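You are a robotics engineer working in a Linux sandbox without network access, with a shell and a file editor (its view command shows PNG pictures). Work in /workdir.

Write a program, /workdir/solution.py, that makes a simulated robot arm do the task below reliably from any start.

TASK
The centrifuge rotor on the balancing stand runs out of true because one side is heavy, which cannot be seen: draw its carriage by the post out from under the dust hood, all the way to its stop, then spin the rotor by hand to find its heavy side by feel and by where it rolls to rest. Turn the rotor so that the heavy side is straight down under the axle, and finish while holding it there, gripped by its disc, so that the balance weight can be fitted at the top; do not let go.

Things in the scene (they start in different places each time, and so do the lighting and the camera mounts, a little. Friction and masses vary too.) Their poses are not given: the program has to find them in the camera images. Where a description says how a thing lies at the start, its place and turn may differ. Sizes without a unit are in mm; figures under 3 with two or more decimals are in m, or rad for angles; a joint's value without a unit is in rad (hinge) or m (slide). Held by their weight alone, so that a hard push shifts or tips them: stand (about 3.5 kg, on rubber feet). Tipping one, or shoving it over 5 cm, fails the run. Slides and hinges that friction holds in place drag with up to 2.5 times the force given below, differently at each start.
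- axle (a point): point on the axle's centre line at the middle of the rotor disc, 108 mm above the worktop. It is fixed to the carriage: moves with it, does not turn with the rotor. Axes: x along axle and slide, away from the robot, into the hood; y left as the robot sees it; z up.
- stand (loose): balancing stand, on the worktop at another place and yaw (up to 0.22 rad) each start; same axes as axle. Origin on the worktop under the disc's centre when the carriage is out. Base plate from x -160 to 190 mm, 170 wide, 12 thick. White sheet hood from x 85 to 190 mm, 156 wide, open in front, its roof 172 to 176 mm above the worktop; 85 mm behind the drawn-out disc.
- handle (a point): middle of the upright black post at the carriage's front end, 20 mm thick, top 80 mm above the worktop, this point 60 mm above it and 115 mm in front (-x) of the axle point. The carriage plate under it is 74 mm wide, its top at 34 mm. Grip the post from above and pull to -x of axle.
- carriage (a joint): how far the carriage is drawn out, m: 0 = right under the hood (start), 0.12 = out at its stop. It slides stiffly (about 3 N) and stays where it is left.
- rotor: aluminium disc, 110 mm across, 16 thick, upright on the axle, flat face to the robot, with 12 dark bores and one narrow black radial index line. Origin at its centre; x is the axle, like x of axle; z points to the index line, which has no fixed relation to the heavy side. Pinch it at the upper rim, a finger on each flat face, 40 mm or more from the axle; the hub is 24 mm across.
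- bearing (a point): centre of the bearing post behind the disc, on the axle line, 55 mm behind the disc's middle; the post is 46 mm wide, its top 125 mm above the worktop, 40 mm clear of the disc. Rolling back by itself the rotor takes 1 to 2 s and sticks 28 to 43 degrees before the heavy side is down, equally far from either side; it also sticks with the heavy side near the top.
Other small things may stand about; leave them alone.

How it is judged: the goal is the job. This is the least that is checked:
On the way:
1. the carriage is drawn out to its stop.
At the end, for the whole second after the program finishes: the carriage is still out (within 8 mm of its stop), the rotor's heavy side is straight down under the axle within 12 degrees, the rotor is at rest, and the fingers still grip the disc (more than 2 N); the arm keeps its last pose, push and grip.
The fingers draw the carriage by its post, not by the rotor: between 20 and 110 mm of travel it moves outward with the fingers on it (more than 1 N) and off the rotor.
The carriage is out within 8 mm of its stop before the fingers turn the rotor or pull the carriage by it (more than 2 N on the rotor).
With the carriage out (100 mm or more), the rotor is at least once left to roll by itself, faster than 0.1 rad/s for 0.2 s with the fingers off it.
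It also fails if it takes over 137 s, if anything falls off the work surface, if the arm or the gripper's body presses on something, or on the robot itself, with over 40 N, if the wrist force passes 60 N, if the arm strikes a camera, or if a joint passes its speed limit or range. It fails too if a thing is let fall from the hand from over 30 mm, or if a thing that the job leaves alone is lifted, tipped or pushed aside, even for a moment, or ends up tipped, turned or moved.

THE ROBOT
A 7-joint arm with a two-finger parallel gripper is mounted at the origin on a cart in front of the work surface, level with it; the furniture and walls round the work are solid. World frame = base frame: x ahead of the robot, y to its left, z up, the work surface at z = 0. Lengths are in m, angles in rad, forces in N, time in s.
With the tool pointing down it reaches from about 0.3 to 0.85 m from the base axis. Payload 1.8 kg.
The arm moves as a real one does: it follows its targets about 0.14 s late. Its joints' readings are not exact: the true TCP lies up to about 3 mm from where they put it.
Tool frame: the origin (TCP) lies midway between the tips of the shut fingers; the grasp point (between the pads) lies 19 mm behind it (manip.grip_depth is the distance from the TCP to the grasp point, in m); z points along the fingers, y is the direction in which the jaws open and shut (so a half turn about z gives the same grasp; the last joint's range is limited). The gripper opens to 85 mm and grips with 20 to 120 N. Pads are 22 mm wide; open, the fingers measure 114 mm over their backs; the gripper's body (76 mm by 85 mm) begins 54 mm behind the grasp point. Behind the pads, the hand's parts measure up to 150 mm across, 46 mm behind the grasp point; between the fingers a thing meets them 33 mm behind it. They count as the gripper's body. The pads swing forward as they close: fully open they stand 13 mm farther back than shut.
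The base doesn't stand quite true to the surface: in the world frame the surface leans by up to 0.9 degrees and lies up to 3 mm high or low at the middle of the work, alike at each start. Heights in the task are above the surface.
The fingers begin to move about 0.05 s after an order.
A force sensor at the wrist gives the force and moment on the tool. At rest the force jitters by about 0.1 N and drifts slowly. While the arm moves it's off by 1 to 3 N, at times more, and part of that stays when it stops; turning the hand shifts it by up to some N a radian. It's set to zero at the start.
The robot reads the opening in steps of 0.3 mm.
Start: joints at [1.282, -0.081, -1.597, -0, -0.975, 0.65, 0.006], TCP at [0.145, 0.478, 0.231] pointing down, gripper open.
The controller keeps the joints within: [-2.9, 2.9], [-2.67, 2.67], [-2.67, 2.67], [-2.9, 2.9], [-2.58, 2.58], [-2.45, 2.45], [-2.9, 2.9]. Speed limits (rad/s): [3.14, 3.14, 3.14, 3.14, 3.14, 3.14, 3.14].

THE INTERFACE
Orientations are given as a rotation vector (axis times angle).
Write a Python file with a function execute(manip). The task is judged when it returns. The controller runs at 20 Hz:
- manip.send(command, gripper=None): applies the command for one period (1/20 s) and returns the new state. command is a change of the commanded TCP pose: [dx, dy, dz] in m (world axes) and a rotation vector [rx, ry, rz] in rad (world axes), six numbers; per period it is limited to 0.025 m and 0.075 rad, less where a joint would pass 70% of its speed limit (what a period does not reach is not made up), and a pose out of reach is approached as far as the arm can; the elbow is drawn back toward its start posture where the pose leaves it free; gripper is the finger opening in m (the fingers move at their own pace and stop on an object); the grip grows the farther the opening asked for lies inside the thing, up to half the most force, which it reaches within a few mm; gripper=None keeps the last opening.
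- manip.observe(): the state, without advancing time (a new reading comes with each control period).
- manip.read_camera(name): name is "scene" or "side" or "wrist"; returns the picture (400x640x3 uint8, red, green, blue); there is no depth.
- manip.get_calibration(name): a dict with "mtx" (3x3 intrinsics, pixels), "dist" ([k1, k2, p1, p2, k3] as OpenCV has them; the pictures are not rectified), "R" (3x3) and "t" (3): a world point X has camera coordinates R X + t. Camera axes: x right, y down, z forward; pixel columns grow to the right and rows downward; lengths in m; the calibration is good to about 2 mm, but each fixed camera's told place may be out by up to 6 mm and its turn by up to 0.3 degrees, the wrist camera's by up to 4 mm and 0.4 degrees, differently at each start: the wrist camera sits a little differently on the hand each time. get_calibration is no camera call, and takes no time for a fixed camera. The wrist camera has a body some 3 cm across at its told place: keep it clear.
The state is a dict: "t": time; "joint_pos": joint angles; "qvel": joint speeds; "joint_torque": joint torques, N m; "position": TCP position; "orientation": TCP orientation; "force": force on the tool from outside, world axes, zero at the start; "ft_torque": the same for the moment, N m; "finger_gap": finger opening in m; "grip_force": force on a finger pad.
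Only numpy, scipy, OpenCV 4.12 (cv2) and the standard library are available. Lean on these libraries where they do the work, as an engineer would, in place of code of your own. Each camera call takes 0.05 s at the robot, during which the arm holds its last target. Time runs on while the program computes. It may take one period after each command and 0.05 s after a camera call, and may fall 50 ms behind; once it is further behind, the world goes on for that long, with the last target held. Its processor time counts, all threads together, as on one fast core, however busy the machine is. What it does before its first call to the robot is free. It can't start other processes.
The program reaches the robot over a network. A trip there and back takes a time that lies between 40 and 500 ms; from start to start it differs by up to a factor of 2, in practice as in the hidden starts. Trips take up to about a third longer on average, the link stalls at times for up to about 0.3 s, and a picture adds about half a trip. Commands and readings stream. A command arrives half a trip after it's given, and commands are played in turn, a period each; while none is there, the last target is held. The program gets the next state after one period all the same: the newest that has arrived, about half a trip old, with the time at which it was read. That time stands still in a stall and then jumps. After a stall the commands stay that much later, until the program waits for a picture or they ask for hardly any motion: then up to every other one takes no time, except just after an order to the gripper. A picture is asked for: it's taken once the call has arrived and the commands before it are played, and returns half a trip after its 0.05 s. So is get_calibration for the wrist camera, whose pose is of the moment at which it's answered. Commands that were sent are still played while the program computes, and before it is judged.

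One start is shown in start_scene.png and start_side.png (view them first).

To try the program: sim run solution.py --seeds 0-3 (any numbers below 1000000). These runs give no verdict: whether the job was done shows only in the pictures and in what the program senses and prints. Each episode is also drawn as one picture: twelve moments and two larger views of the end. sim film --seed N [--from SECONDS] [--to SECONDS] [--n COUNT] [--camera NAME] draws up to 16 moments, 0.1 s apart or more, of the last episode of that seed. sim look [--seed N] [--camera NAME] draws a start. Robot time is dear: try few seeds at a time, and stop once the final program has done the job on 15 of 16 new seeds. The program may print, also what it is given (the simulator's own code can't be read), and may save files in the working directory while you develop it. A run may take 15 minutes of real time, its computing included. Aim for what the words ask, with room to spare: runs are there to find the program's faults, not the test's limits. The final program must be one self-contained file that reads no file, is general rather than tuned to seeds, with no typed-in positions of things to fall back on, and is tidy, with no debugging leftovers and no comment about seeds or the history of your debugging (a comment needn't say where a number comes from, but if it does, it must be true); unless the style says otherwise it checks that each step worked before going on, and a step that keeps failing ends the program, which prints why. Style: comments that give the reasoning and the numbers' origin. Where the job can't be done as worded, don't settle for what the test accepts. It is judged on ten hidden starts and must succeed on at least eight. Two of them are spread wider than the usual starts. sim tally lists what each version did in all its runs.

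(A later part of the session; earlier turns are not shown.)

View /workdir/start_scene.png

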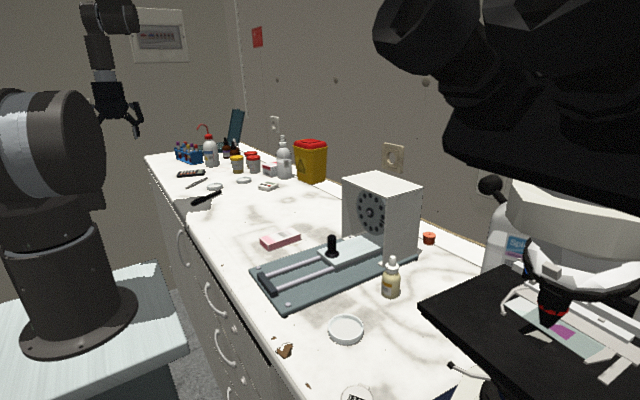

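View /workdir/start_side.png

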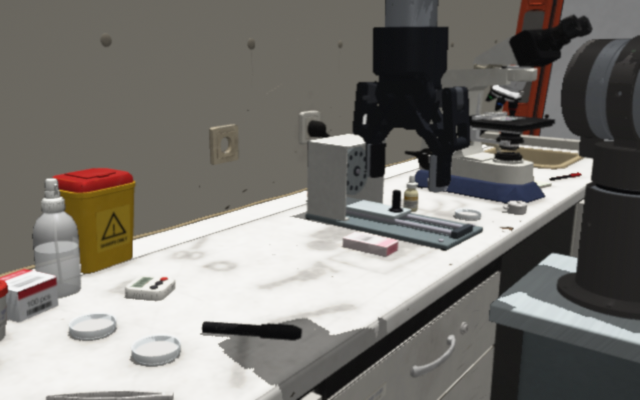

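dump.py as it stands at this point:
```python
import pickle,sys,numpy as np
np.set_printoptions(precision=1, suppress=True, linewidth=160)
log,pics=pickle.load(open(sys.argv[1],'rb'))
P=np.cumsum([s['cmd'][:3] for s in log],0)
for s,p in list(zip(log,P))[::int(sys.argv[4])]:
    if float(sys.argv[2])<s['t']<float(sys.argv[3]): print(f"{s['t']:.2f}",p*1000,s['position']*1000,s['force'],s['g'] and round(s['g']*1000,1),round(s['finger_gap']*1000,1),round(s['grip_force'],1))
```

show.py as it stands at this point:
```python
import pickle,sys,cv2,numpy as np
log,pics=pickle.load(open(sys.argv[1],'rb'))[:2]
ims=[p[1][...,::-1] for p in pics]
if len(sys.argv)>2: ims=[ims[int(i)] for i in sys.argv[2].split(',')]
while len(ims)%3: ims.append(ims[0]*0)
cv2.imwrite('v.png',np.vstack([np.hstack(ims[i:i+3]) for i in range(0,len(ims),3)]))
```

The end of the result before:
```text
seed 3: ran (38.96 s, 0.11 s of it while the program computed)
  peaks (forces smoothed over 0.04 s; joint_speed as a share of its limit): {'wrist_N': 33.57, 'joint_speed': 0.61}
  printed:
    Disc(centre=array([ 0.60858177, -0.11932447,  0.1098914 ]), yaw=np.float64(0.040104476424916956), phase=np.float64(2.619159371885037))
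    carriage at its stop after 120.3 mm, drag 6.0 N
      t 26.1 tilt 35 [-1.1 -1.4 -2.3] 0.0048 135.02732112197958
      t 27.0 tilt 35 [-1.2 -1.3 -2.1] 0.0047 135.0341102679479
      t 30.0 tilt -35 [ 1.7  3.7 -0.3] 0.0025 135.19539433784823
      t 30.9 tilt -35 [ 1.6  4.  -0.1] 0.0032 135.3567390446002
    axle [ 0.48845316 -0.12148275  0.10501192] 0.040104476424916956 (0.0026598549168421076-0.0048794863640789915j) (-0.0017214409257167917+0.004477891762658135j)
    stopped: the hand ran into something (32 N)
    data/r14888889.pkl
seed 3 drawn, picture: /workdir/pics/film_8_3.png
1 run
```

```bash
cd /workdir; python3 dump.py data/r14888889.pkl 16 24 5; python3 dump.py data/r14888889.pkl 32 40 2; python3 show.py data/r14888889.pkl
```

View /workdir/pics/film_8_3.png

View /workdir/v.png

```text
16.10 [ 239.8 -606.5 -176.7] [ 408.4 -127.1   53.7] [5.8 0.9 2.7] None 19.4 15.1
16.39 [ 238.  -606.6 -176.7] [ 394.7 -127.6   53.6] [ 5.5 -0.2  2.7] None 19.4 15.0
16.63 [ 237.1 -606.6 -176.7] [ 389.  -127.8   53.5] [5.6 0.2 2.2] None 19.4 15.0
16.83 [ 236.3 -606.7 -176.8] [ 386.4 -127.9   53.5] [6.1 0.3 1.6] None 19.4 15.0
17.13 [ 235.6 -606.7 -176.8] [ 384.5 -128.    53.5] [5.9 0.3 1.9] None 19.4 15.0
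17.38 [ 234.8 -606.7 -176.9] [ 383.6 -128.    53.5] [6.  0.1 2.2] None 19.4 15.0
17.65 [ 234.1 -606.8 -176.9] [ 382.8 -128.1   53.5] [6.2 0.2 2.4] None 19.4 15.0
17.90 [ 233.3 -606.8 -176.9] [ 382.1 -128.1   53.5] [5.9 0.2 2.4] None 19.4 15.0
18.12 [ 232.6 -606.8 -177. ] [ 381.5 -128.1   53.5] [5.9 0.2 2.6] None 19.4 15.0
18.37 [ 231.8 -606.8 -177. ] [ 380.8 -128.1   53.4] [6.1 0.3 2.9] None 19.4 15.0
18.61 [ 231.1 -606.9 -177. ] [ 380.  -128.2   53.4] [6.2 0.3 2.8] None 19.4 15.0
18.85 [ 230.3 -606.9 -177. ] [ 379.3 -128.2   53.4] [6.  0.3 2.8] None 19.4 15.0
19.10 [ 229.6 -606.9 -177.1] [ 378.6 -128.2   53.4] [6.1 0.4 2.8] None 19.4 15.0
19.39 [ 228.8 -607.  -177.1] [ 377.7 -128.2   53.4] [6.1 0.2 2.9] None 19.4 15.0
19.58 [ 228.1 -607.  -177.1] [ 377.2 -128.3   53.4] [6.  0.4 3. ] None 19.4 15.1
19.89 [ 227.3 -607.  -177.1] [ 376.2 -128.3   53.4] [6.1 0.3 3.2] None 19.4 15.1
20.12 [ 226.6 -607.1 -177.1] [ 375.6 -128.3   53.4] [5.9 0.4 3. ] None 19.4 15.1
20.38 [ 225.8 -607.1 -177.2] [ 374.8 -128.4   53.4] [5.7 0.6 3.1] None 19.4 15.1
20.60 [ 225.1 -607.1 -177.2] [ 374.1 -128.4   53.4] [5.9 0.5 3.2] None 19.4 15.1
20.87 [ 224.3 -607.1 -177.2] [ 373.7 -128.4   53.4] [6.6 1.  2.7] None 19.4 15.0
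21.14 [ 223.6 -607.2 -177.2] [ 373.7 -128.4   53.4] [7.9 1.9 1.8] None 19.4 14.9
21.32 [ 227.8 -607.  -177.3] [ 373.7 -128.4   53.4] [8.8 2.3 1.1] None 19.4 14.9
21.62 [ 227.8 -607.  -177.3] [ 373.7 -128.5   53.4] [10.   2.9 -0.1] None 19.4 14.9
22.30 [ 227.8 -607.  -177.3] [ 373.6 -128.5   53.3] [8.5 5.  9.2] 45.0 19.4 15.5
22.48 [ 227.8 -607.  -177.3] [ 373.6 -128.5   53.3] [8.5 5.  9.3] 45.0 19.4 15.5
22.77 [ 227.8 -607.  -153.5] [ 365.9 -127.    50.8] [-0.7  0.9 -0.8] None 40.1 0.0
23.05 [ 227.8 -607.   -92.3] [ 368.7 -127.7   52.6] [-0.1 -0.  -0.3] None 45.0 0.0
23.30 [ 227.8 -607.   -57.3] [ 370.2 -127.4   73.4] [ 1.1  0.4 -1.7] None 45.0 0.0
23.53 [ 232.1 -608.8  -54.9] [ 374.4 -128.9  132.1] [0.6 0.  0.2] None 45.0 0.0
23.79 [ 242.2 -612.9  -49.3] [ 375.  -129.1  173.1] [0.1 0.5 0.3] None 45.0 0.0
32.04 [ 340.9 -558.5  -67.4] [457.7 -71.  160.8] [-1.2 -1.1 -0.5] None 45.0 0.0
32.14 [ 340.9 -558.5  -67.4] [468.8 -74.6 161.4] [ 0.1 -0.8  0.1] None 45.0 0.0
32.18 [ 340.9 -558.5  -67.4] [472.8 -76.  161.6] [-0.8  0.3 -0.1] None 45.0 0.0
32.72 [ 341.  -558.5  -67.4] [485.5 -80.1 162.6] [-0.4  0.  -0.4] None 45.0 0.0
32.82 [ 341.2 -558.5  -67.1] [485.5 -80.3 162.5] [-0.3  0.2 -0.4] None 45.0 0.0
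32.89 [ 341.6 -558.5  -66.7] [485.5 -80.3 162.6] [-0.4 -0.  -0.8] None 45.0 0.0
32.99 [ 342.  -558.6  -66.3] [486.  -80.2 163.1] [-0.4 -0.2 -0.5] None 45.0 0.0
33.12 [ 342.2 -558.6  -66. ] [486.2 -80.2 163.6] [-0.3  0.3 -0.2] None 45.0 0.0
33.17 [ 342.2 -558.6  -66. ] [486.2 -80.1 163.7] [-0.3  0.2 -0.5] None 45.0 0.0
33.27 [ 342.2 -558.6  -66. ] [486.3 -80.1 163.9] [-0.2  0.1 -0.4] None 45.0 0.0
33.39 [ 342.2 -558.6  -66. ] [486.6 -80.2 164.4] [-0.3 -0.  -0.5] None 45.0 0.0
33.51 [ 342.2 -558.6  -66. ] [486.9 -80.3 164.9] [-0.7 -0.  -0.3] None 45.0 0.0
34.00 [ 342.3 -558.9  -66.4] [487.3 -80.3 165.4] [-0.3  0.  -0.6] None 45.0 0.0
34.08 [ 342.3 -560.8  -69.1] [487.3 -80.3 165.4] [-0.3 -0.1 -0.8] None 45.0 0.0
34.21 [ 342.5 -563.9  -73.6] [487.5 -80.2 165.4] [ 0.1  0.2 -0.6] None 45.0 0.0
34.29 [ 342.6 -567.8  -79.1] [487.6 -80.2 165.4] [-0.3  0.  -0.8] None 45.0 0.0
34.38 [ 342.8 -571.6  -84.6] [487.6 -80.1 165.3] [-0.4  0.1 -0.8] None 45.0 0.0
34.47 [ 342.9 -574.8  -89.1] [487.7 -80.1 165.3] [-0.3  0.2 -0.6] None 45.0 0.0
34.57 [ 343.  -576.7  -91.8] [488.3 -80.5 165.2] [-0.1 -0.  -0.8] None 45.0 0.0
34.71 [ 343.  -576.9  -92.2] [490.9 -82.6 163.8] [0.1 0.2 0. ] 24.0 45.0 0.0
34.82 [ 343.  -576.9  -92.2] [489.7 -86.1 156.6] [-0.1  0.7 -0.6] 24.0 45.0 0.0
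34.88 [ 343.  -576.9  -92.2] [488.4 -89.5 151.5] [0.4 0.3 0. ] 24.0 45.0 0.0
34.98 [ 343.  -576.9  -92.2] [487.9 -92.8 146.8] [ 0.1  0.3 -0.4] 24.0 45.0 0.0
35.08 [ 343.  -576.9  -92.2] [488.6 -95.5 143.4] [-0.6  0.2 -0.7] 21.4 45.0 0.0
35.21 [ 343.  -576.9  -92.2] [487.8 -98.1 139.6] [-0.4 -0.6 -1.1] 18.9 39.1 0.0
35.31 [ 343.  -576.9  -92.2] [488.2 -98.3 139.3] [-0.5 -0.  -0.2] 16.3 24.9 0.0
35.41 [ 343.  -576.9  -92.2] [488.5 -98.3 139.3] [-0.2  0.3 -0.3] None 23.9 0.0
35.42 [ 343.  -576.9  -92.2] [488.5 -98.3 139.3] [-0.5  0.  -0.4] None 23.9 0.0
35.51 [ 343.  -576.9  -92.2] [488.5 -98.4 139.3] [-0.4  0.  -0.3] None 23.9 0.0
35.67 [ 343.  -576.9  -92.2] [488.5 -98.4 139.3] [ 0.   0.  -0.4] None 19.7 0.0
36.26 [ 343.  -577.   -92.2] [488.5 -98.3 139.3] [-1.   2.1  3.5] None 15.6 21.3
36.42 [ 343.  -577.4  -91.9] [488.5 -98.3 139.3] [-1.3  2.1  3.8] None 15.6 21.4
36.52 [ 343.  -578.1  -91.4] [488.5 -98.3 139.3] [-1.3  2.2  3.9] None 15.6 21.4
36.62 [ 343.1 -579.2  -90.7] [488.5 -98.3 139.3] [-1.8  3.4  4.5] None 15.6 21.5
36.73 [ 343.1 -580.6  -89.9] [488.5 -98.4 139.3] [-1.5  3.8  5.8] None 15.6 21.7
36.83 [ 343.2 -582.3  -89. ] [488.6 -98.5 139.3] [-3.5  8.4  8.3] None 15.6 22.3
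36.93 [ 343.3 -584.4  -88.1] [488.6 -98.7 139.2] [-4.4 14.5 17.9] None 15.6 23.8
36.95 [ 343.4 -586.6  -87.2] [488.6 -98.7 139.2] [-4.1 15.4 19.2] None 15.6 24.0
36.95 [ 343.5 -589.1  -86.4] [488.6 -98.7 139.2] [-4.1 15.4 19.2] None 15.6 24.0
```

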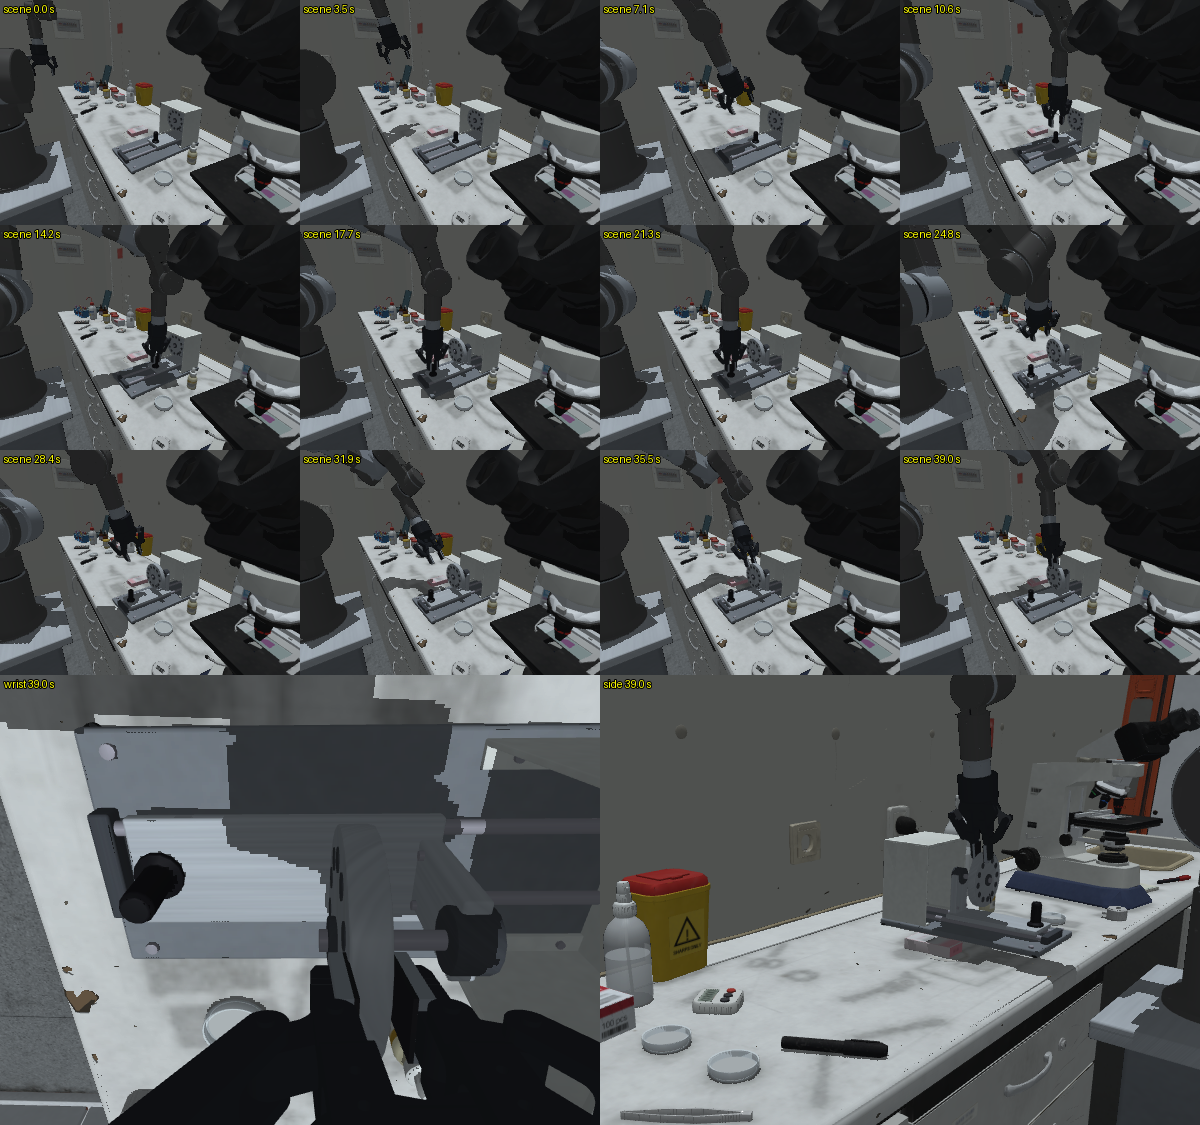

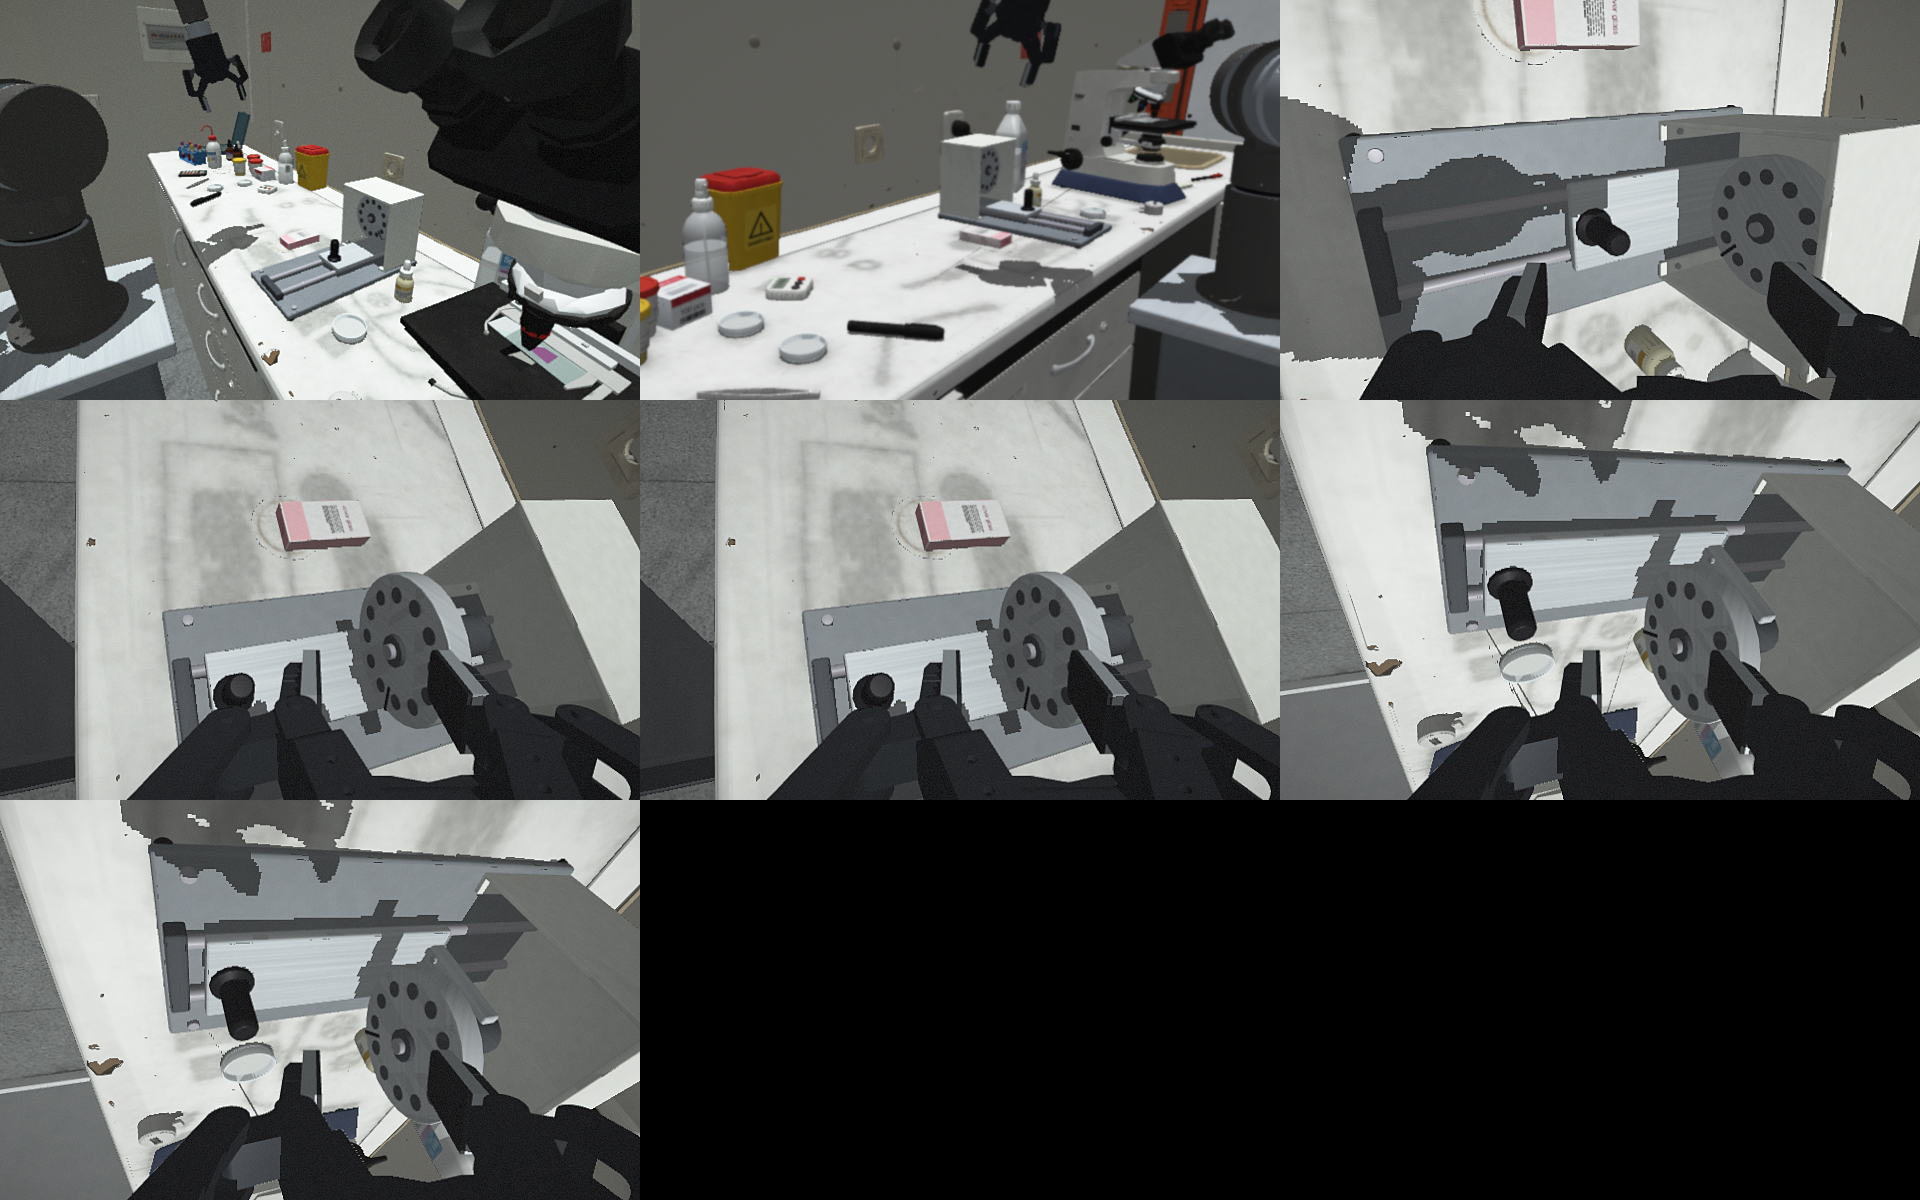

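```bash
cd /workdir; python3 - <<'E'
import pickle,numpy as np
np.set_printoptions(precision=1, suppress=True, linewidth=200)
log,pics=pickle.load(open('data/r14888889.pkl','rb'))
for a,b in[(36.2,37.1),(21.1,23.2),(13.9,15.)]:
  L=[s for s in log if a<s['t']<b]
  for s in L: print(f"{s['t']:.2f}",s['cmd'][:3]*1000,s['position']*1000,(s['joint_pos']-L[0]['joint_pos'])*1000,s['joint_torque'],s['force'])
  print(L[0]['joint_pos'])
log,pics=pickle.load(open('data/a14485894.pkl','rb'))
for s in log[-58:]: print(f"{s['t']:.2f}",(s['position']-log[-59]['position'])*1000,(s['joint_pos']-log[-59]['joint_pos'])*1000,s['joint_torque'])
E
```

```text
36.21 [0. 0. 0.] [488.5 -98.3 139.3] [0. 0. 0. 0. 0. 0. 0.] [ -8.6 -19.3  23.6  -7.1   1.8  -0.6   0.4] [-1.   2.1  3.5]
36.26 [ 0. -0.  0.] [488.5 -98.3 139.3] [ 0.  0.  0. -0. -0.  0.  0.] [ -8.8 -19.2  23.4  -7.1   1.7  -0.7   0.4] [-1.   2.1  3.5]
36.38 [ 0.  -0.1  0.1] [488.5 -98.3 139.3] [ 0.   0.   0.  -0.  -0.1 -0.1  0.1] [ -9.3 -19.2  22.9  -7.1   1.5  -0.6   0.4] [-1.1  2.2  3.7]
36.42 [ 0.  -0.2  0.2] [488.5 -98.3 139.3] [ 0.   0.   0.  -0.  -0.1 -0.1  0.1] [ -9.4 -19.2  22.7  -7.1   1.5  -0.7   0.5] [-1.3  2.1  3.8]
36.48 [ 0.  -0.3  0.2] [488.5 -98.3 139.3] [ 0.   0.   0.   0.  -0.1 -0.2  0.1] [ -9.7 -19.2  22.5  -7.    1.4  -0.7   0.5] [-1.2  2.3  3.8]
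36.52 [ 0.  -0.4  0.3] [488.5 -98.3 139.3] [ 0.   0.   0.   0.  -0.1 -0.2  0.1] [ -8.9 -19.1  22.4  -7.    1.3  -0.7   0.4] [-1.3  2.2  3.9]
36.58 [ 0.  -0.5  0.3] [488.5 -98.3 139.3] [-0.1  0.   0.1  0.1 -0.1 -0.2  0.1] [ -8.7 -19.   22.1  -7.    1.3  -0.7   0.5] [-1.6  2.9  4.3]
36.62 [ 0.  -0.6  0.4] [488.5 -98.3 139.3] [-0.2 -0.   0.1  0.2 -0.1 -0.2  0.1] [ -8.8 -19.   22.8  -7.    1.2  -0.7   0.5] [-1.8  3.4  4.5]
36.67 [ 0.  -0.7  0.4] [488.5 -98.3 139.3] [-0.1 -0.1 -0.1  0.1 -0.  -0.3  0.1] [ -9.1 -18.9  23.1  -7.    1.2  -0.7   0.5] [-1.6  3.6  5.5]
36.73 [ 0.  -0.7  0.4] [488.5 -98.4 139.3] [-0.1 -0.1 -0.1  0.1 -0.  -0.3  0.1] [-10.3 -20.2  22.9  -6.8   1.2  -0.8   0.4] [-1.5  3.8  5.8]
36.78 [ 0.  -0.8  0.4] [488.5 -98.4 139.3] [-0.3 -0.1 -0.1  0.2 -0.  -0.3  0. ] [-11.1 -25.6  23.3  -5.6   1.2  -0.8   0.1] [-2.   4.8  6.5]
36.83 [ 0.  -0.9  0.5] [488.6 -98.5 139.3] [-1.1 -0.3  0.2  0.9  0.1 -0.5 -0.5] [-12.  -32.2  23.8  -3.8   1.3  -0.9  -0.3] [-3.5  8.4  8.3]
36.88 [ 0.  -1.   0.5] [488.6 -98.6 139.3] [-2.2 -0.5  0.6  1.7  0.2 -0.5 -3. ] [-15.4 -45.3  24.9  -2.    1.4  -1.   -0.3] [-4.3 11.5 11.8]
36.93 [ 0.  -1.   0.5] [488.6 -98.7 139.2] [-4.8 -1.2  1.5  4.8  0.4 -1.  -7.7] [-17.9 -52.   26.7  -1.9   1.6  -1.2  -0.4] [-4.4 14.5 17.9]
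36.95 [ 0.  -1.1  0.4] [488.6 -98.7 139.2] [-6.2 -1.9  1.7  6.4  0.5 -1.4 -9.9] [-18.3 -51.5  27.5  -1.6   1.8  -1.3  -0.3] [-4.1 15.4 19.2]
36.95 [ 0.  -1.2  0.4] [488.6 -98.7 139.2] [-6.2 -1.9  1.7  6.4  0.5 -1.4 -9.9] [-18.3 -51.5  27.5  -1.6   1.8  -1.3  -0.3] [-4.1 15.4 19.2]
36.95 [ 0.  -1.2  0.4] [488.6 -98.7 139.2] [-6.2 -1.9  1.7  6.4  0.5 -1.4 -9.9] [-18.3 -51.5  27.5  -1.6   1.8  -1.3  -0.3] [-4.1 15.4 19.2]
36.95 [ 0.1 -1.3  0.4] [488.6 -98.7 139.2] [-6.2 -1.9  1.7  6.4  0.5 -1.4 -9.9] [-18.3 -51.5  27.5  -1.6   1.8  -1.3  -0.3] [-4.1 15.4 19.2]
[ 0.3  0.  -1.9 -0.6 -0.9  0.5 -1.2]
21.14 [-0.1 -0.  -0. ] [ 373.7 -128.4   53.4] [0. 0. 0. 0. 0. 0. 0.] [ -9.3 -34.   20.4  -2.6  -4.4   1.3  -0.4] [7.9 1.9 1.8]
21.19 [-0.1 -0.  -0. ] [ 373.7 -128.4   53.4] [-0.1 -0.4 -0.4  0.1 -0.  -0.3 -0.1] [ -9.3 -34.1  20.4  -2.5  -4.6   1.4  -0.4] [8.2 2.1 1.4]
21.23 [-0.1 -0.  -0. ] [ 373.7 -128.4   53.4] [-0.1 -0.7 -0.6  0.1 -0.1 -0.5 -0.2] [ -9.4 -34.   20.4  -2.6  -4.6   1.4  -0.3] [8.2 2.1 1.6]
21.23 [-0.1 -0.  -0. ] [ 373.7 -128.4   53.4] [-0.1 -0.7 -0.6  0.1 -0.1 -0.5 -0.2] [ -9.4 -34.   20.4  -2.6  -4.6   1.4  -0.3] [8.2 2.1 1.6]
21.27 [-0.1 -0.  -0. ] [ 373.7 -128.4   53.4] [-0.2 -1.2 -0.9  0.2 -0.1 -0.9 -0.4] [ -9.5 -34.1  20.4  -2.6  -4.7   1.4  -0.4] [8.5 2.1 1.1]
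21.32 [4.8 0.2 0. ] [ 373.7 -128.4   53.4] [-0.3 -1.6 -1.3  0.2 -0.1 -1.2 -0.5] [ -9.6 -34.1  20.4  -2.6  -4.7   1.5  -0.4] [8.8 2.3 1.1]
21.38 [0. 0. 0.] [ 373.7 -128.5   53.4] [-0.4 -2.1 -1.7  0.3 -0.2 -1.5 -0.7] [ -9.7 -34.1  20.4  -2.6  -4.8   1.6  -0.3] [9.  2.4 0.8]
21.43 [0. 0. 0.] [ 373.7 -128.5   53.4] [-0.5 -2.5 -2.1  0.4 -0.2 -1.9 -0.8] [ -9.8 -34.1  20.4  -2.6  -4.8   1.6  -0.4] [9.2 2.7 0.6]
21.48 [0. 0. 0.] [ 373.7 -128.5   53.4] [-0.6 -3.  -2.4  0.5 -0.2 -2.2 -0.9] [ -9.8 -34.1  20.4  -2.6  -4.9   1.7  -0.3] [9.7 2.7 0.3]
21.57 [0. 0. 0.] [ 373.7 -128.5   53.4] [-0.7 -3.7 -3.   0.6 -0.3 -2.7 -1.2] [-10.  -34.1  20.3  -2.6  -5.    1.7  -0.3] [9.9 2.9 0.3]
21.62 [0. 0. 0.] [ 373.7 -128.5   53.4] [-0.8 -4.1 -3.4  0.6 -0.3 -3.  -1.3] [-10.1 -34.1  20.4  -2.6  -5.1   1.8  -0.3] [10.   2.9 -0.1]
21.69 [0. 0. 0.] [ 373.7 -128.5   53.4] [-0.9 -4.8 -3.9  0.7 -0.4 -3.5 -1.5] [-10.2 -34.2  20.4  -2.5  -5.2   1.9  -0.4] [10.5  3.4 -0.1]
21.74 [0. 0. 0.] [ 373.7 -128.5   53.4] [-1.  -5.2 -4.3  0.8 -0.4 -3.8 -1.6] [-10.3 -34.1  20.3  -2.6  -5.2   1.9  -0.4] [10.8  3.4 -0.3]
22.18 [0. 0. 0.] [ 373.6 -128.5   53.3] [-1.3 -0.9 -0.8  1.  -1.3 -2.6 -0.6] [ 1.1 -2.4 35.3 -2.6 -0.7  3.1  0.4] [8.5 5.1 9.6]
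22.25 [0. 0. 0.] [ 373.6 -128.5   53.3] [-1.3 -0.6 -0.6  1.  -1.3 -2.4 -0.5] [ 1.1 -1.6 35.6 -2.6 -0.6  3.1  0.4] [8.5 5.2 9.1]
22.30 [0. 0. 0.] [ 373.6 -128.5   53.3] [-1.2 -0.6 -0.6  1.  -1.3 -2.4 -0.4] [ 1.  -1.3 35.7 -2.6 -0.5  3.1  0.4] [8.5 5.  9.2]
22.35 [0. 0. 0.] [ 373.6 -128.5   53.3] [-1.3 -0.6 -0.6  1.  -1.3 -2.4 -0.4] [ 0.9 -1.3 35.7 -2.5 -0.5  3.2  0.4] [8.5 5.1 9.3]
22.40 [0. 0. 0.] [ 373.6 -128.5   53.3] [-1.2 -0.6 -0.6  1.  -1.3 -2.4 -0.4] [ 0.9 -1.4 35.8 -2.6 -0.5  3.2  0.4] [8.4 5.1 9.1]
22.45 [0. 0. 0.] [ 373.6 -128.5   53.3] [-1.2 -0.6 -0.6  1.  -1.3 -2.4 -0.4] [ 0.9 -1.3 35.8 -2.6 -0.5  3.2  0.4] [8.4 5.  9.3]
22.48 [0. 0. 0.] [ 373.6 -128.5   53.3] [-1.2 -0.6 -0.6  1.  -1.3 -2.3 -0.4] [ 0.9 -1.3 35.8 -2.6 -0.4  3.2  0.4] [8.5 5.  9.3]
22.48 [0. 0. 0.] [ 373.6 -128.5   53.3] [-1.2 -0.6 -0.6  1.  -1.3 -2.3 -0.4] [ 0.9 -1.3 35.8 -2.6 -0.4  3.2  0.4] [8.5 5.  9.3]
22.49 [0. 0. 0.] [ 373.6 -128.5   53.3] [-1.2 -0.6 -0.6  1.  -1.3 -2.4 -0.4] [ 1.  -1.3 35.8 -2.6 -0.5  3.2  0.4] [8.5 5.1 9.1]
22.54 [0.  0.  1.7] [ 373.6 -128.5   53.3] [-1.2 -0.6 -0.6  1.  -1.3 -2.3 -0.4] [ 0.9 -1.3 35.8 -2.6 -0.5  3.2  0.4] [8.5 5.2 9.3]
22.59 [0.  0.  4.9] [ 373.6 -128.5   53.3] [-1.3 -0.6 -0.6  1.  -1.3 -2.4 -0.4] [ 0.9 -1.4 35.8 -2.6 -0.5  3.2  0.4] [8.6 5.1 9.3]
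22.73 [0.  0.  7.5] [ 367.  -127.7   51.3] [-2.3  0.8 -3.5 -1.4 -4.6  6.8  0.2] [ 2.3 -6.1 37.9 -2.6 -0.3  1.   0.3] [-0.1 -0.1  0.2]
22.77 [0.  0.  9.6] [ 365.9 -127.    50.8] [-1.7  1.4 -4.  -1.  -4.8  9.1  0.3] [ 3.9 -7.5 41.  -2.8  0.1  0.6  0.4] [-0.7  0.9 -0.8]
22.81 [ 0.   0.  11.2] [ 366.5 -127.6   51. ] [-2.3  1.9 -3.2 -1.4 -4.2  8.6  0.5] [ 5.4 -7.8 44.  -2.9  0.4  0.7  0.4] [-0.2 -0.4 -0.2]
22.86 [ 0.   0.  12.2] [ 366.8 -127.5   51.2] [-2.1  2.  -2.6 -1.3 -4.2  8.6  0.6] [ 7.4 -6.2 43.9 -3.1  0.8  0.7  0.4] [ 0.2  0.  -0.3]
22.95 [ 0.   0.  12.8] [ 367.  -127.7   51.4] [-2.1  2.8 -1.5 -1.4 -4.4  8.8  0.9] [ 9.3 -7.7 45.3 -3.5  1.5  0.7  0.4] [-0.4 -0.4  0.3]
23.00 [ 0.   0.  12.8] [ 368.  -127.6   52.1] [-1.4  2.9 -0.1 -1.2 -4.3  8.6  0.9] [ 8.  -6.9 44.1 -3.6  1.9  0.7  0.3] [ 0.3 -0.  -0.5]
23.05 [ 0.   0.  12.2] [ 368.7 -127.7   52.6] [-1.   2.9  1.1 -1.3 -4.3  8.7  1. ] [  8.3 -10.6  44.3  -3.8   1.9   0.8   0.4] [-0.1 -0.  -0.3]
23.08 [ 0.   0.  11.2] [ 369.  -127.7   52.9] [-0.7  3.   1.9 -1.3 -4.4  8.7  1. ] [  8.4 -21.3  45.6  -4.    1.3   1.    0.4] [-0.5  0.3 -0.5]
23.13 [0.  0.  9.6] [ 369.8 -127.7   53.7] [-0.2  3.   3.6 -1.2 -4.5  9.5  1.1] [  8.1 -47.6  48.   -4.1  -1.5   1.2   0.3] [-0.2  0.2 -0.7]
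23.18 [0.  0.  7.5] [ 370.2 -127.7   56. ] [ 0.   1.   6.9 -1.1 -6.7 12.7  1.1] [  8.6 -56.7  50.7  -4.3  -2.5   1.5   0.4] [ 0.6 -0.1 -0.8]
[-0.3 -0.2 -2.1  0.  -0.9  0.3 -1.9]
13.91 [-1. -0. -0.] [ 493.9 -124.    54.4] [0. 0. 0. 0. 0. 0. 0.] [ -7.8 -21.9  21.5  -1.   -0.3   1.8  -0.1] [2.5 0.7 3.5]
13.95 [-1.2 -0.1 -0. ] [ 493.9 -124.    54.4] [-0.   0.   0.   0.   0.1  0.1 -0. ] [ -7.9 -22.   21.2  -1.2  -0.7   1.9  -0.1] [2.6 0.7 3.4]
14.00 [-1.5 -0.1 -0. ] [ 493.8 -124.    54.4] [-0.   0.1  0.1  0.   0.2  0.3 -0. ] [ -8.  -21.9  20.9  -1.4  -1.1   2.   -0. ] [2.7 0.6 3.4]
14.05 [-1.7 -0.1 -0. ] [ 493.8 -124.    54.4] [-0.   0.1  0.1  0.   0.3  0.5 -0. ] [ -8.1 -21.9  20.5  -1.7  -1.5   2.1  -0.1] [3.1 0.5 3.1]
14.13 [-2.  -0.1 -0. ] [ 493.8 -124.    54.3] [ 0.   0.  -0.1 -0.   0.5  0.6  0. ] [ -8.3 -21.6  21.3  -2.   -2.4   2.2  -0. ] [3.6 0.4 4. ]
14.18 [-2.2 -0.1 -0. ] [ 493.8 -124.    54.3] [-0.  -0.  -0.1  0.   0.6  0.7 -0. ] [ -8.6 -23.   20.6  -2.3  -2.9   2.3  -0. ] [3.6 0.4 4.5]
14.24 [-2.5 -0.1  0. ] [ 493.8 -124.    54.3] [ 0.  -0.1 -0.3 -0.   0.6  0.6 -0. ] [ -9.4 -28.4  19.8  -2.4  -3.2   2.3  -0.1] [4.2 0.3 5.3]
14.29 [-2.7 -0.1  0. ] [ 493.8 -124.    54.3] [-0.1 -0.3 -0.5  0.1  0.5  0.2 -0. ] [ -8.5 -36.5  18.5  -2.5  -3.5   2.2  -0. ] [5.  0.7 7.3]
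14.35 [-3.  -0.1  0. ] [ 493.8 -124.    54.2] [-0.4 -0.6 -1.   0.4  0.7 -0.1 -0. ] [ -8.9 -50.1  16.3  -2.5  -3.9   1.9  -0.2] [ 5.7  1.3 11.3]
14.40 [-3.  -0.1  0. ] [ 493.7 -124.1   54.2] [-0.6 -1.4 -1.9  0.6  0.9 -0.5 -0.1] [ -9.5 -52.   14.3  -2.5  -4.4   1.5  -0.4] [ 6.3  2.  13.8]
14.45 [-3.  -0.1  0. ] [ 492.8 -124.1   54.2] [-1.1 -3.5 -4.1  0.6  0.5 -0.7 -0.7] [ -9.5 -49.1  14.5  -2.5  -4.6   1.1  -0.4] [ 6.4  2.3 13.5]
14.48 [-3.  -0.1  0. ] [ 491.7 -124.1   54.2] [-1.5 -5.3 -5.9  0.4 -0.3 -0.4 -1.1] [ -9.  -45.   15.9  -2.5  -4.3   0.9  -0.3] [ 6.2  1.8 13.3]
14.53 [-3.  -0.1  0. ] [ 490.2 -124.2   54.2] [-2.2 -7.6 -8.2  0.2 -1.7 -0.  -1.5] [ -8.7 -46.8  15.2  -2.5  -4.    0.6  -0.3] [ 5.   1.3 14.5]
14.58 [-3.  -0.1  0. ] [ 489.4 -124.2   54.2] [ -2.7 -10.1 -10.7   0.4  -2.5  -1.4  -2.2] [ -9.  -50.   14.   -2.5  -4.3   0.8  -0.3] [ 6.   1.3 14.2]
14.62 [-3.  -0.1  0. ] [ 489.  -124.2   54.2] [ -3.1 -12.3 -12.9   0.5  -2.9  -2.9  -2.7] [ -9.5 -50.4  13.8  -2.4  -4.5   1.   -0.4] [ 6.5  1.6 13.6]
14.65 [-3.  -0.1  0. ] [ 488.1 -124.3   54.2] [ -3.6 -15.  -15.7   0.6  -3.7  -4.2  -3.3] [ -9.7 -50.1  13.9  -2.4  -4.6   1.1  -0.3] [ 6.7  1.4 13.5]
14.70 [-3.  -0.1  0. ] [ 486.2 -124.3   54.1] [ -4.6 -19.9 -20.6   0.5  -5.5  -5.9  -4.3] [ -9.5 -49.4  14.1  -2.4  -4.5   1.   -0.4] [ 6.1  2.1 13.6]
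14.75 [-3.  -0.1  0. ] [ 483.8 -124.4   54.1] [ -5.9 -25.7 -26.5   0.5  -7.7  -7.7  -5.6] [ -9.5 -48.8  14.3  -2.5  -4.4   0.9  -0.4] [ 6.2  2.7 13.5]
14.83 [-3.  -0.1  0. ] [ 479.5 -124.6   54.1] [ -8.4 -37.  -37.8   0.5 -11.7 -11.7  -8. ] [ -9.4 -47.8  14.7  -2.4  -4.4   1.   -0.4] [ 5.9  1.1 12.9]
14.88 [-3.  -0.1  0. ] [ 476.6 -124.7   54.1] [-10.  -44.6 -45.2   0.5 -14.5 -14.2  -9.7] [ -9.3 -46.8  15.1  -2.4  -4.4   1.   -0.4] [ 5.8  1.6 12.8]
14.93 [-3.  -0.1  0. ] [ 473.6 -124.8   54.1] [-11.8 -52.4 -53.    0.5 -17.3 -16.8 -11.4] [ -9.2 -46.1  15.5  -2.5  -4.3   1.   -0.4] [ 5.7  1.3 12.2]
14.93 [-3.  -0.1  0. ] [ 473.6 -124.8   54.1] [-11.8 -52.4 -53.    0.5 -17.3 -16.8 -11.4] [ -9.2 -46.1  15.5  -2.5  -4.3   1.   -0.4] [ 5.7  1.3 12.2]
14.93 [-3.  -0.1  0. ] [ 473.6 -124.8   54.1] [-11.8 -52.4 -53.    0.5 -17.3 -16.8 -11.4] [ -9.2 -46.1  15.5  -2.5  -4.3   1.   -0.4] [ 5.7  1.3 12.2]
14.93 [-3.  -0.1  0. ] [ 473.6 -124.8   54.1] [-11.8 -52.4 -53.    0.5 -17.3 -16.8 -11.4] [ -9.2 -46.1  15.5  -2.5  -4.3   1.   -0.4] [ 5.7  1.3 12.2]
14.93 [-3.  -0.1  0. ] [ 473.6 -124.8   54.1] [-11.8 -52.4 -53.    0.5 -17.3 -16.8 -11.4] [ -9.2 -46.1  15.5  -2.5  -4.3   1.   -0.4] [ 5.7  1.3 12.2]
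[-0.2  0.1 -1.8  0.  -0.8  0.4 -1.9]
12.91 [-0.  -0.  -0.1] [-0.   0.2 -0.2  0.   0.4  0.5  0. ] [ -6.6 -18.9  44.7   1.    5.2   1.   -0.2]
12.96 [-0.1  0.  -0.2] [-0.   0.2 -0.3  0.   0.8  1.1  0. ] [ -6.4 -20.5  44.4   0.9   5.3   1.   -0.2]
14.02 [ 0.4 -0.   1.3] [-0.  -1.9 -0.2  0.   5.2  5.1 -0. ] [ -3.7 -40.   28.4   0.2   5.3   1.    0. ]
14.08 [ 0.4 -0.   1.3] [-0.  -1.9 -0.2  0.   5.2  5.1 -0. ] [ -3.5 -40.   27.4   0.1   5.3   1.    0. ]
14.13 [ 0.4 -0.   1.3] [-0.  -1.9 -0.2  0.   5.2  5.1  0. ] [ -3.3 -40.   26.5   0.1   5.3   1.    0. ]
14.18 [ 0.4 -0.   1.3] [-0.  -1.9 -0.2  0.   5.2  5.1 -0. ] [ -3.2 -40.   25.6   0.    5.3   1.    0. ]
14.27 [ 0.4 -0.   1.3] [-0.  -2.  -0.2  0.   5.2  5.1 -0. ] [ -3.  -39.9  25.9  -0.    5.3   1.    0.1]
14.32 [ 0.2 -0.   1.1] [-0.  -2.  -0.7  0.   5.2  5.2 -0. ] [ -2.9 -39.6  26.1  -0.    5.3   1.    0.1]
14.36 [0.1 0.  0.8] [-0.  -2.  -1.1  0.   5.2  5.1 -0. ] [ -2.7 -39.9  26.4  -0.1   5.3   1.    0. ]
14.41 [ 0.  -0.   0.6] [-0.  -2.  -1.4  0.   5.2  5.1 -0. ] [ -0.7 -40.   26.5  -0.5   5.3   1.    0.2]
14.47 [-0.   0.   0.6] [-0.  -2.  -1.6  0.   5.2  5.1 -0. ] [  7.4 -40.4  26.3  -2.1   5.5   1.1   0.4]
14.52 [-0.   0.   0.5] [ 0.3 -2.  -1.8 -0.3  5.5  5.3  1.5] [ 12.4 -40.7  26.1  -5.    5.3   1.    0.3]
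14.57 [0.  0.  0.3] [ 3.5 -1.9 -2.2 -3.7  6.   5.5  4. ] [ 11.5 -40.8  26.4  -4.7   5.1   1.    0.3]
14.62 [-0.1 -0.3  0.3] [ 8.6 -2.  -2.6 -9.8  6.3  5.7  7.6] [ 12.4 -40.6  26.4  -4.9   5.3   0.9   0.4]
14.67 [-0.1 -0.7  0.4] [ 16.2  -2.   -2.9 -18.8   6.6   5.8  12.8] [ 13.5 -39.7  26.1  -4.7   5.2   1.    0.4]
14.72 [-0.1 -0.7  0.4] [ 26.9  -2.   -3.3 -30.    6.9   5.9  19.6] [ 13.  -37.9  26.2  -5.    5.2   0.9   0.4]
14.77 [-0.1 -0.6  0.5] [ 40.   -2.   -3.9 -43.5   7.2   6.1  27.8] [ 12.8 -34.6  26.1  -5.1   5.2   1.    0.3]
14.82 [-0.2 -0.4  0.7] [ 55.4  -2.   -4.7 -59.4   7.5   6.4  37.5] [ 12.3 -30.   26.1  -5.1   5.2   1.    0.4]
14.85 [-0.2 -0.3  0.9] [ 66.7  -2.   -5.2 -70.9   7.7   6.7  44.6] [ 10.5 -26.4  26.2  -5.1   5.2   0.9   0.4]
14.90 [-0.3  0.2  1.3] [ 83.9  -2.   -6.1 -87.8   7.9   7.2  55.1] [  9.9 -20.8  26.1  -5.4   5.2   0.9   0.4]
14.95 [-0.3  0.1  1.8] [ 100.8   -2.    -7.  -106.     8.     7.9   66.5] [ 12.9 -12.2  25.9  -5.7   5.2   1.    0.4]
14.98 [-0.4  0.1  2.2] [ 113.4   -1.9   -7.8 -119.4    8.1    8.5   74.5] [ 7.6 -7.6 26.2 -4.4  5.2  1.   0.3]
15.03 [-0.4  0.9  2.8] [ 130.9   -1.9   -8.6 -136.1    8.1    9.4   85.1] [ 8.5 -6.3 26.  -6.   5.2  1.   0.4]
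15.08 [-0.3  0.3  3.3] [ 147.2   -0.8   -9.4 -154.8    8.1   10.5   96.8] [14.7 -5.3 24.8 -5.9  5.   0.9  0.4]
15.15 [-0.2  0.2  3.3] [ 174.6    2.2  -11.4 -184.1    8.1   12.6  115. ] [13.1 -6.3 25.2 -6.   4.7  1.   0.4]
15.20 [-0.1  0.3  3.2] [ 197.5    5.3  -13.3 -208.5    8.1   14.6  130.1] [12.2 -6.9 25.4 -6.2  4.3  1.   0.4]
15.25 [0.  0.4 3.1] [ 221.8    9.2  -15.5 -234.5    8.2   17.   146.1] [11.7 -7.3 25.5 -6.2  3.8  1.1  0.4]
15.32 [0.4 0.6 3.1] [ 255.5   15.3  -18.6 -270.4    8.2   20.9  168.2] [10.9 -7.4 25.4 -6.4  3.   1.1  0.4]
15.37 [0.8 0.8 3. ] [ 281.    20.6  -21.2 -297.9    8.3   24.3  185.1] [10.6 -7.7 25.5 -6.5  2.1  1.1  0.4]
15.42 [1.2 1.  3. ] [ 306.5   26.5  -24.  -325.5    8.4   28.1  202. ] [10.3 -8.  25.5 -6.6  1.2  1.2  0.4]
15.47 [1.6 1.3 2.9] [ 331.8   33.1  -27.  -353.     8.4   32.2  218.7] [ 9.9 -8.3 25.5 -6.7  0.2  1.2  0.4]
15.52 [2.2 1.6 2.8] [ 356.6   40.2  -30.1 -380.4    8.4   36.6  235.3] [ 9.7 -8.8 25.5 -6.9 -0.6  1.2  0.4]
15.53 [2.3 1.7 2.8] [ 364.8   42.7  -31.2 -389.4    8.2   38.   240.7] [ 9.6 -9.  25.5 -6.8 -0.5  1.2  0.4]
15.61 [2.2 1.8 2.6] [ 400.5   54.5  -36.2 -429.2    6.1   45.4  264.6] [ 9.2 -9.8 25.6 -7.  -0.4  1.3  0.4]
15.66 [2.2 1.9 2.4] [ 423.3   63.   -39.7 -455.     4.7   50.5  280. ] [  9.  -10.6  25.7  -7.1  -0.5   1.3   0.4]
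15.66 [2.2 1.9 2.4] [ 423.3   63.   -39.7 -455.     4.7   50.5  280. ] [  9.  -10.6  25.7  -7.1  -0.5   1.3   0.4]
15.67 [2.2 1.9 2.4] [ 427.    64.5  -40.3 -459.2    4.4   51.3  282.5] [  8.9 -10.7  25.7  -7.1  -0.4   1.3   0.4]
15.72 [2.3 2.1 2.2] [ 448.7   73.4  -43.8 -483.9    2.9   56.5  297.1] [  8.7 -11.5  25.8  -7.2  -0.6   1.3   0.4]
15.77 [2.3 2.2 2. ] [ 469.3   82.6  -47.4 -507.8    1.4   61.8  311.1] [  8.5 -12.3  25.8  -7.3  -0.7   1.4   0.4]
15.91 [2.4 2.4 1.5] [ 521.4  109.3  -57.4 -569.5   -3.2   76.6  346.9] [  8.  -14.7  26.1  -7.6  -1.    1.4   0.4]
15.95 [2.5 2.5 1.4] [ 534.8  117.1  -60.3 -585.9   -4.5   80.8  356.3] [  7.9 -15.5  26.2  -7.5  -1.    1.5   0.4]
16.00 [2.5 2.6 1.2] [ 549.8  126.3  -63.6 -604.3   -6.1   85.7  366.8] [  7.8 -16.5  26.2  -7.6  -1.2   1.5   0.4]
16.05 [2.5 2.7 1. ] [ 563.5  135.3  -66.8 -621.4   -7.5   90.3  376.4] [  7.6 -17.4  26.3  -7.7  -1.2   1.6   0.4]
16.12 [2.6 2.7 0.8] [ 579.9  146.6  -70.8 -642.1   -9.4   96.1  388. ] [  7.4 -17.8  26.4  -7.8  -1.5   1.6   0.4]
16.17 [2.4 2.6 0.8] [ 590.6  154.7  -73.4 -656.3  -11.5  100.2  395.8] [  7.1 -17.9  26.4  -7.8  -1.6   1.6   0.3]
16.22 [1.8 2.  0.8] [ 600.   162.5  -75.8 -669.4  -14.3  104.2  402.7] [  7.1 -19.3  26.3  -7.6  -1.5   1.6   0.4]
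16.27 [1.4 1.6 0.5] [ 608.   169.9  -78.1 -680.7  -16.7  107.7  408.6] [  7.2 -21.2  26.7  -7.6  -1.4   1.7   0.4]
16.32 [1.1 1.3 0.2] [ 614.8  176.4  -80.2 -690.2  -18.6  110.5  413.7] [  6.9 -22.8  27.1  -7.8  -1.6   1.7   0.3]
16.35 [0.9 1.2 0.1] [ 618.7  180.2  -81.3 -695.6  -19.7  112.1  416.5] [  6.9 -23.5  27.2  -7.8  -1.6   1.7   0.4]
16.40 [ 0.7  1.  -0. ] [ 623.3  184.8  -82.7 -702.3  -21.   114.2  420. ] [  6.7 -24.1  27.2  -7.7  -1.6   1.7   0.4]
16.45 [ 0.6  0.8 -0.1] [ 626.6  188.1  -83.6 -707.2  -22.1  115.6  422.5] [  6.6 -24.5  27.2  -7.7  -1.7   1.7   0.4]
16.51 [0.4 0.6 0. ] [ 628.9  190.4  -84.1 -710.6  -23.   116.6  424.3] [  6.9 -23.8  27.1  -7.8  -1.7   1.7   0.4]
16.56 [0.4 0.4 0.2] [ 629.7  191.3  -84.1 -712.2  -23.7  117.1  425.1] [  7.6 -22.1  26.6  -7.8  -1.7   1.7   0.4]
16.60 [0.3 0.3 0.4] [ 630.   191.5  -84.  -713.   -24.1  117.3  425.5] [  7.9 -20.7  26.6  -7.7  -1.7   1.7   0.4]
16.65 [0.3 0.1 0.6] [ 630.2  191.6  -83.9 -713.6  -24.4  117.4  425.7] [  8.2 -19.6  26.5  -7.8  -1.7   1.7   0.4]
16.70 [0.2 0.  0.7] [ 630.2  191.6  -84.  -713.8  -24.7  117.5  425.8] [  8.3 -19.3  26.4  -7.8  -1.7   1.7   0.4]
16.73 [0.1 0.  0.7] [ 630.2  191.7  -84.  -713.9  -24.8  117.5  425.9] [  8.3 -19.4  26.4  -7.8  -1.7   1.7   0.4]
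16.77 [ 0.1 -0.   0.7] [ 630.3  191.8  -84.  -714.   -24.9  117.5  425.9] [  8.4 -19.5  26.4  -7.8  -1.7   1.7   0.4]
```

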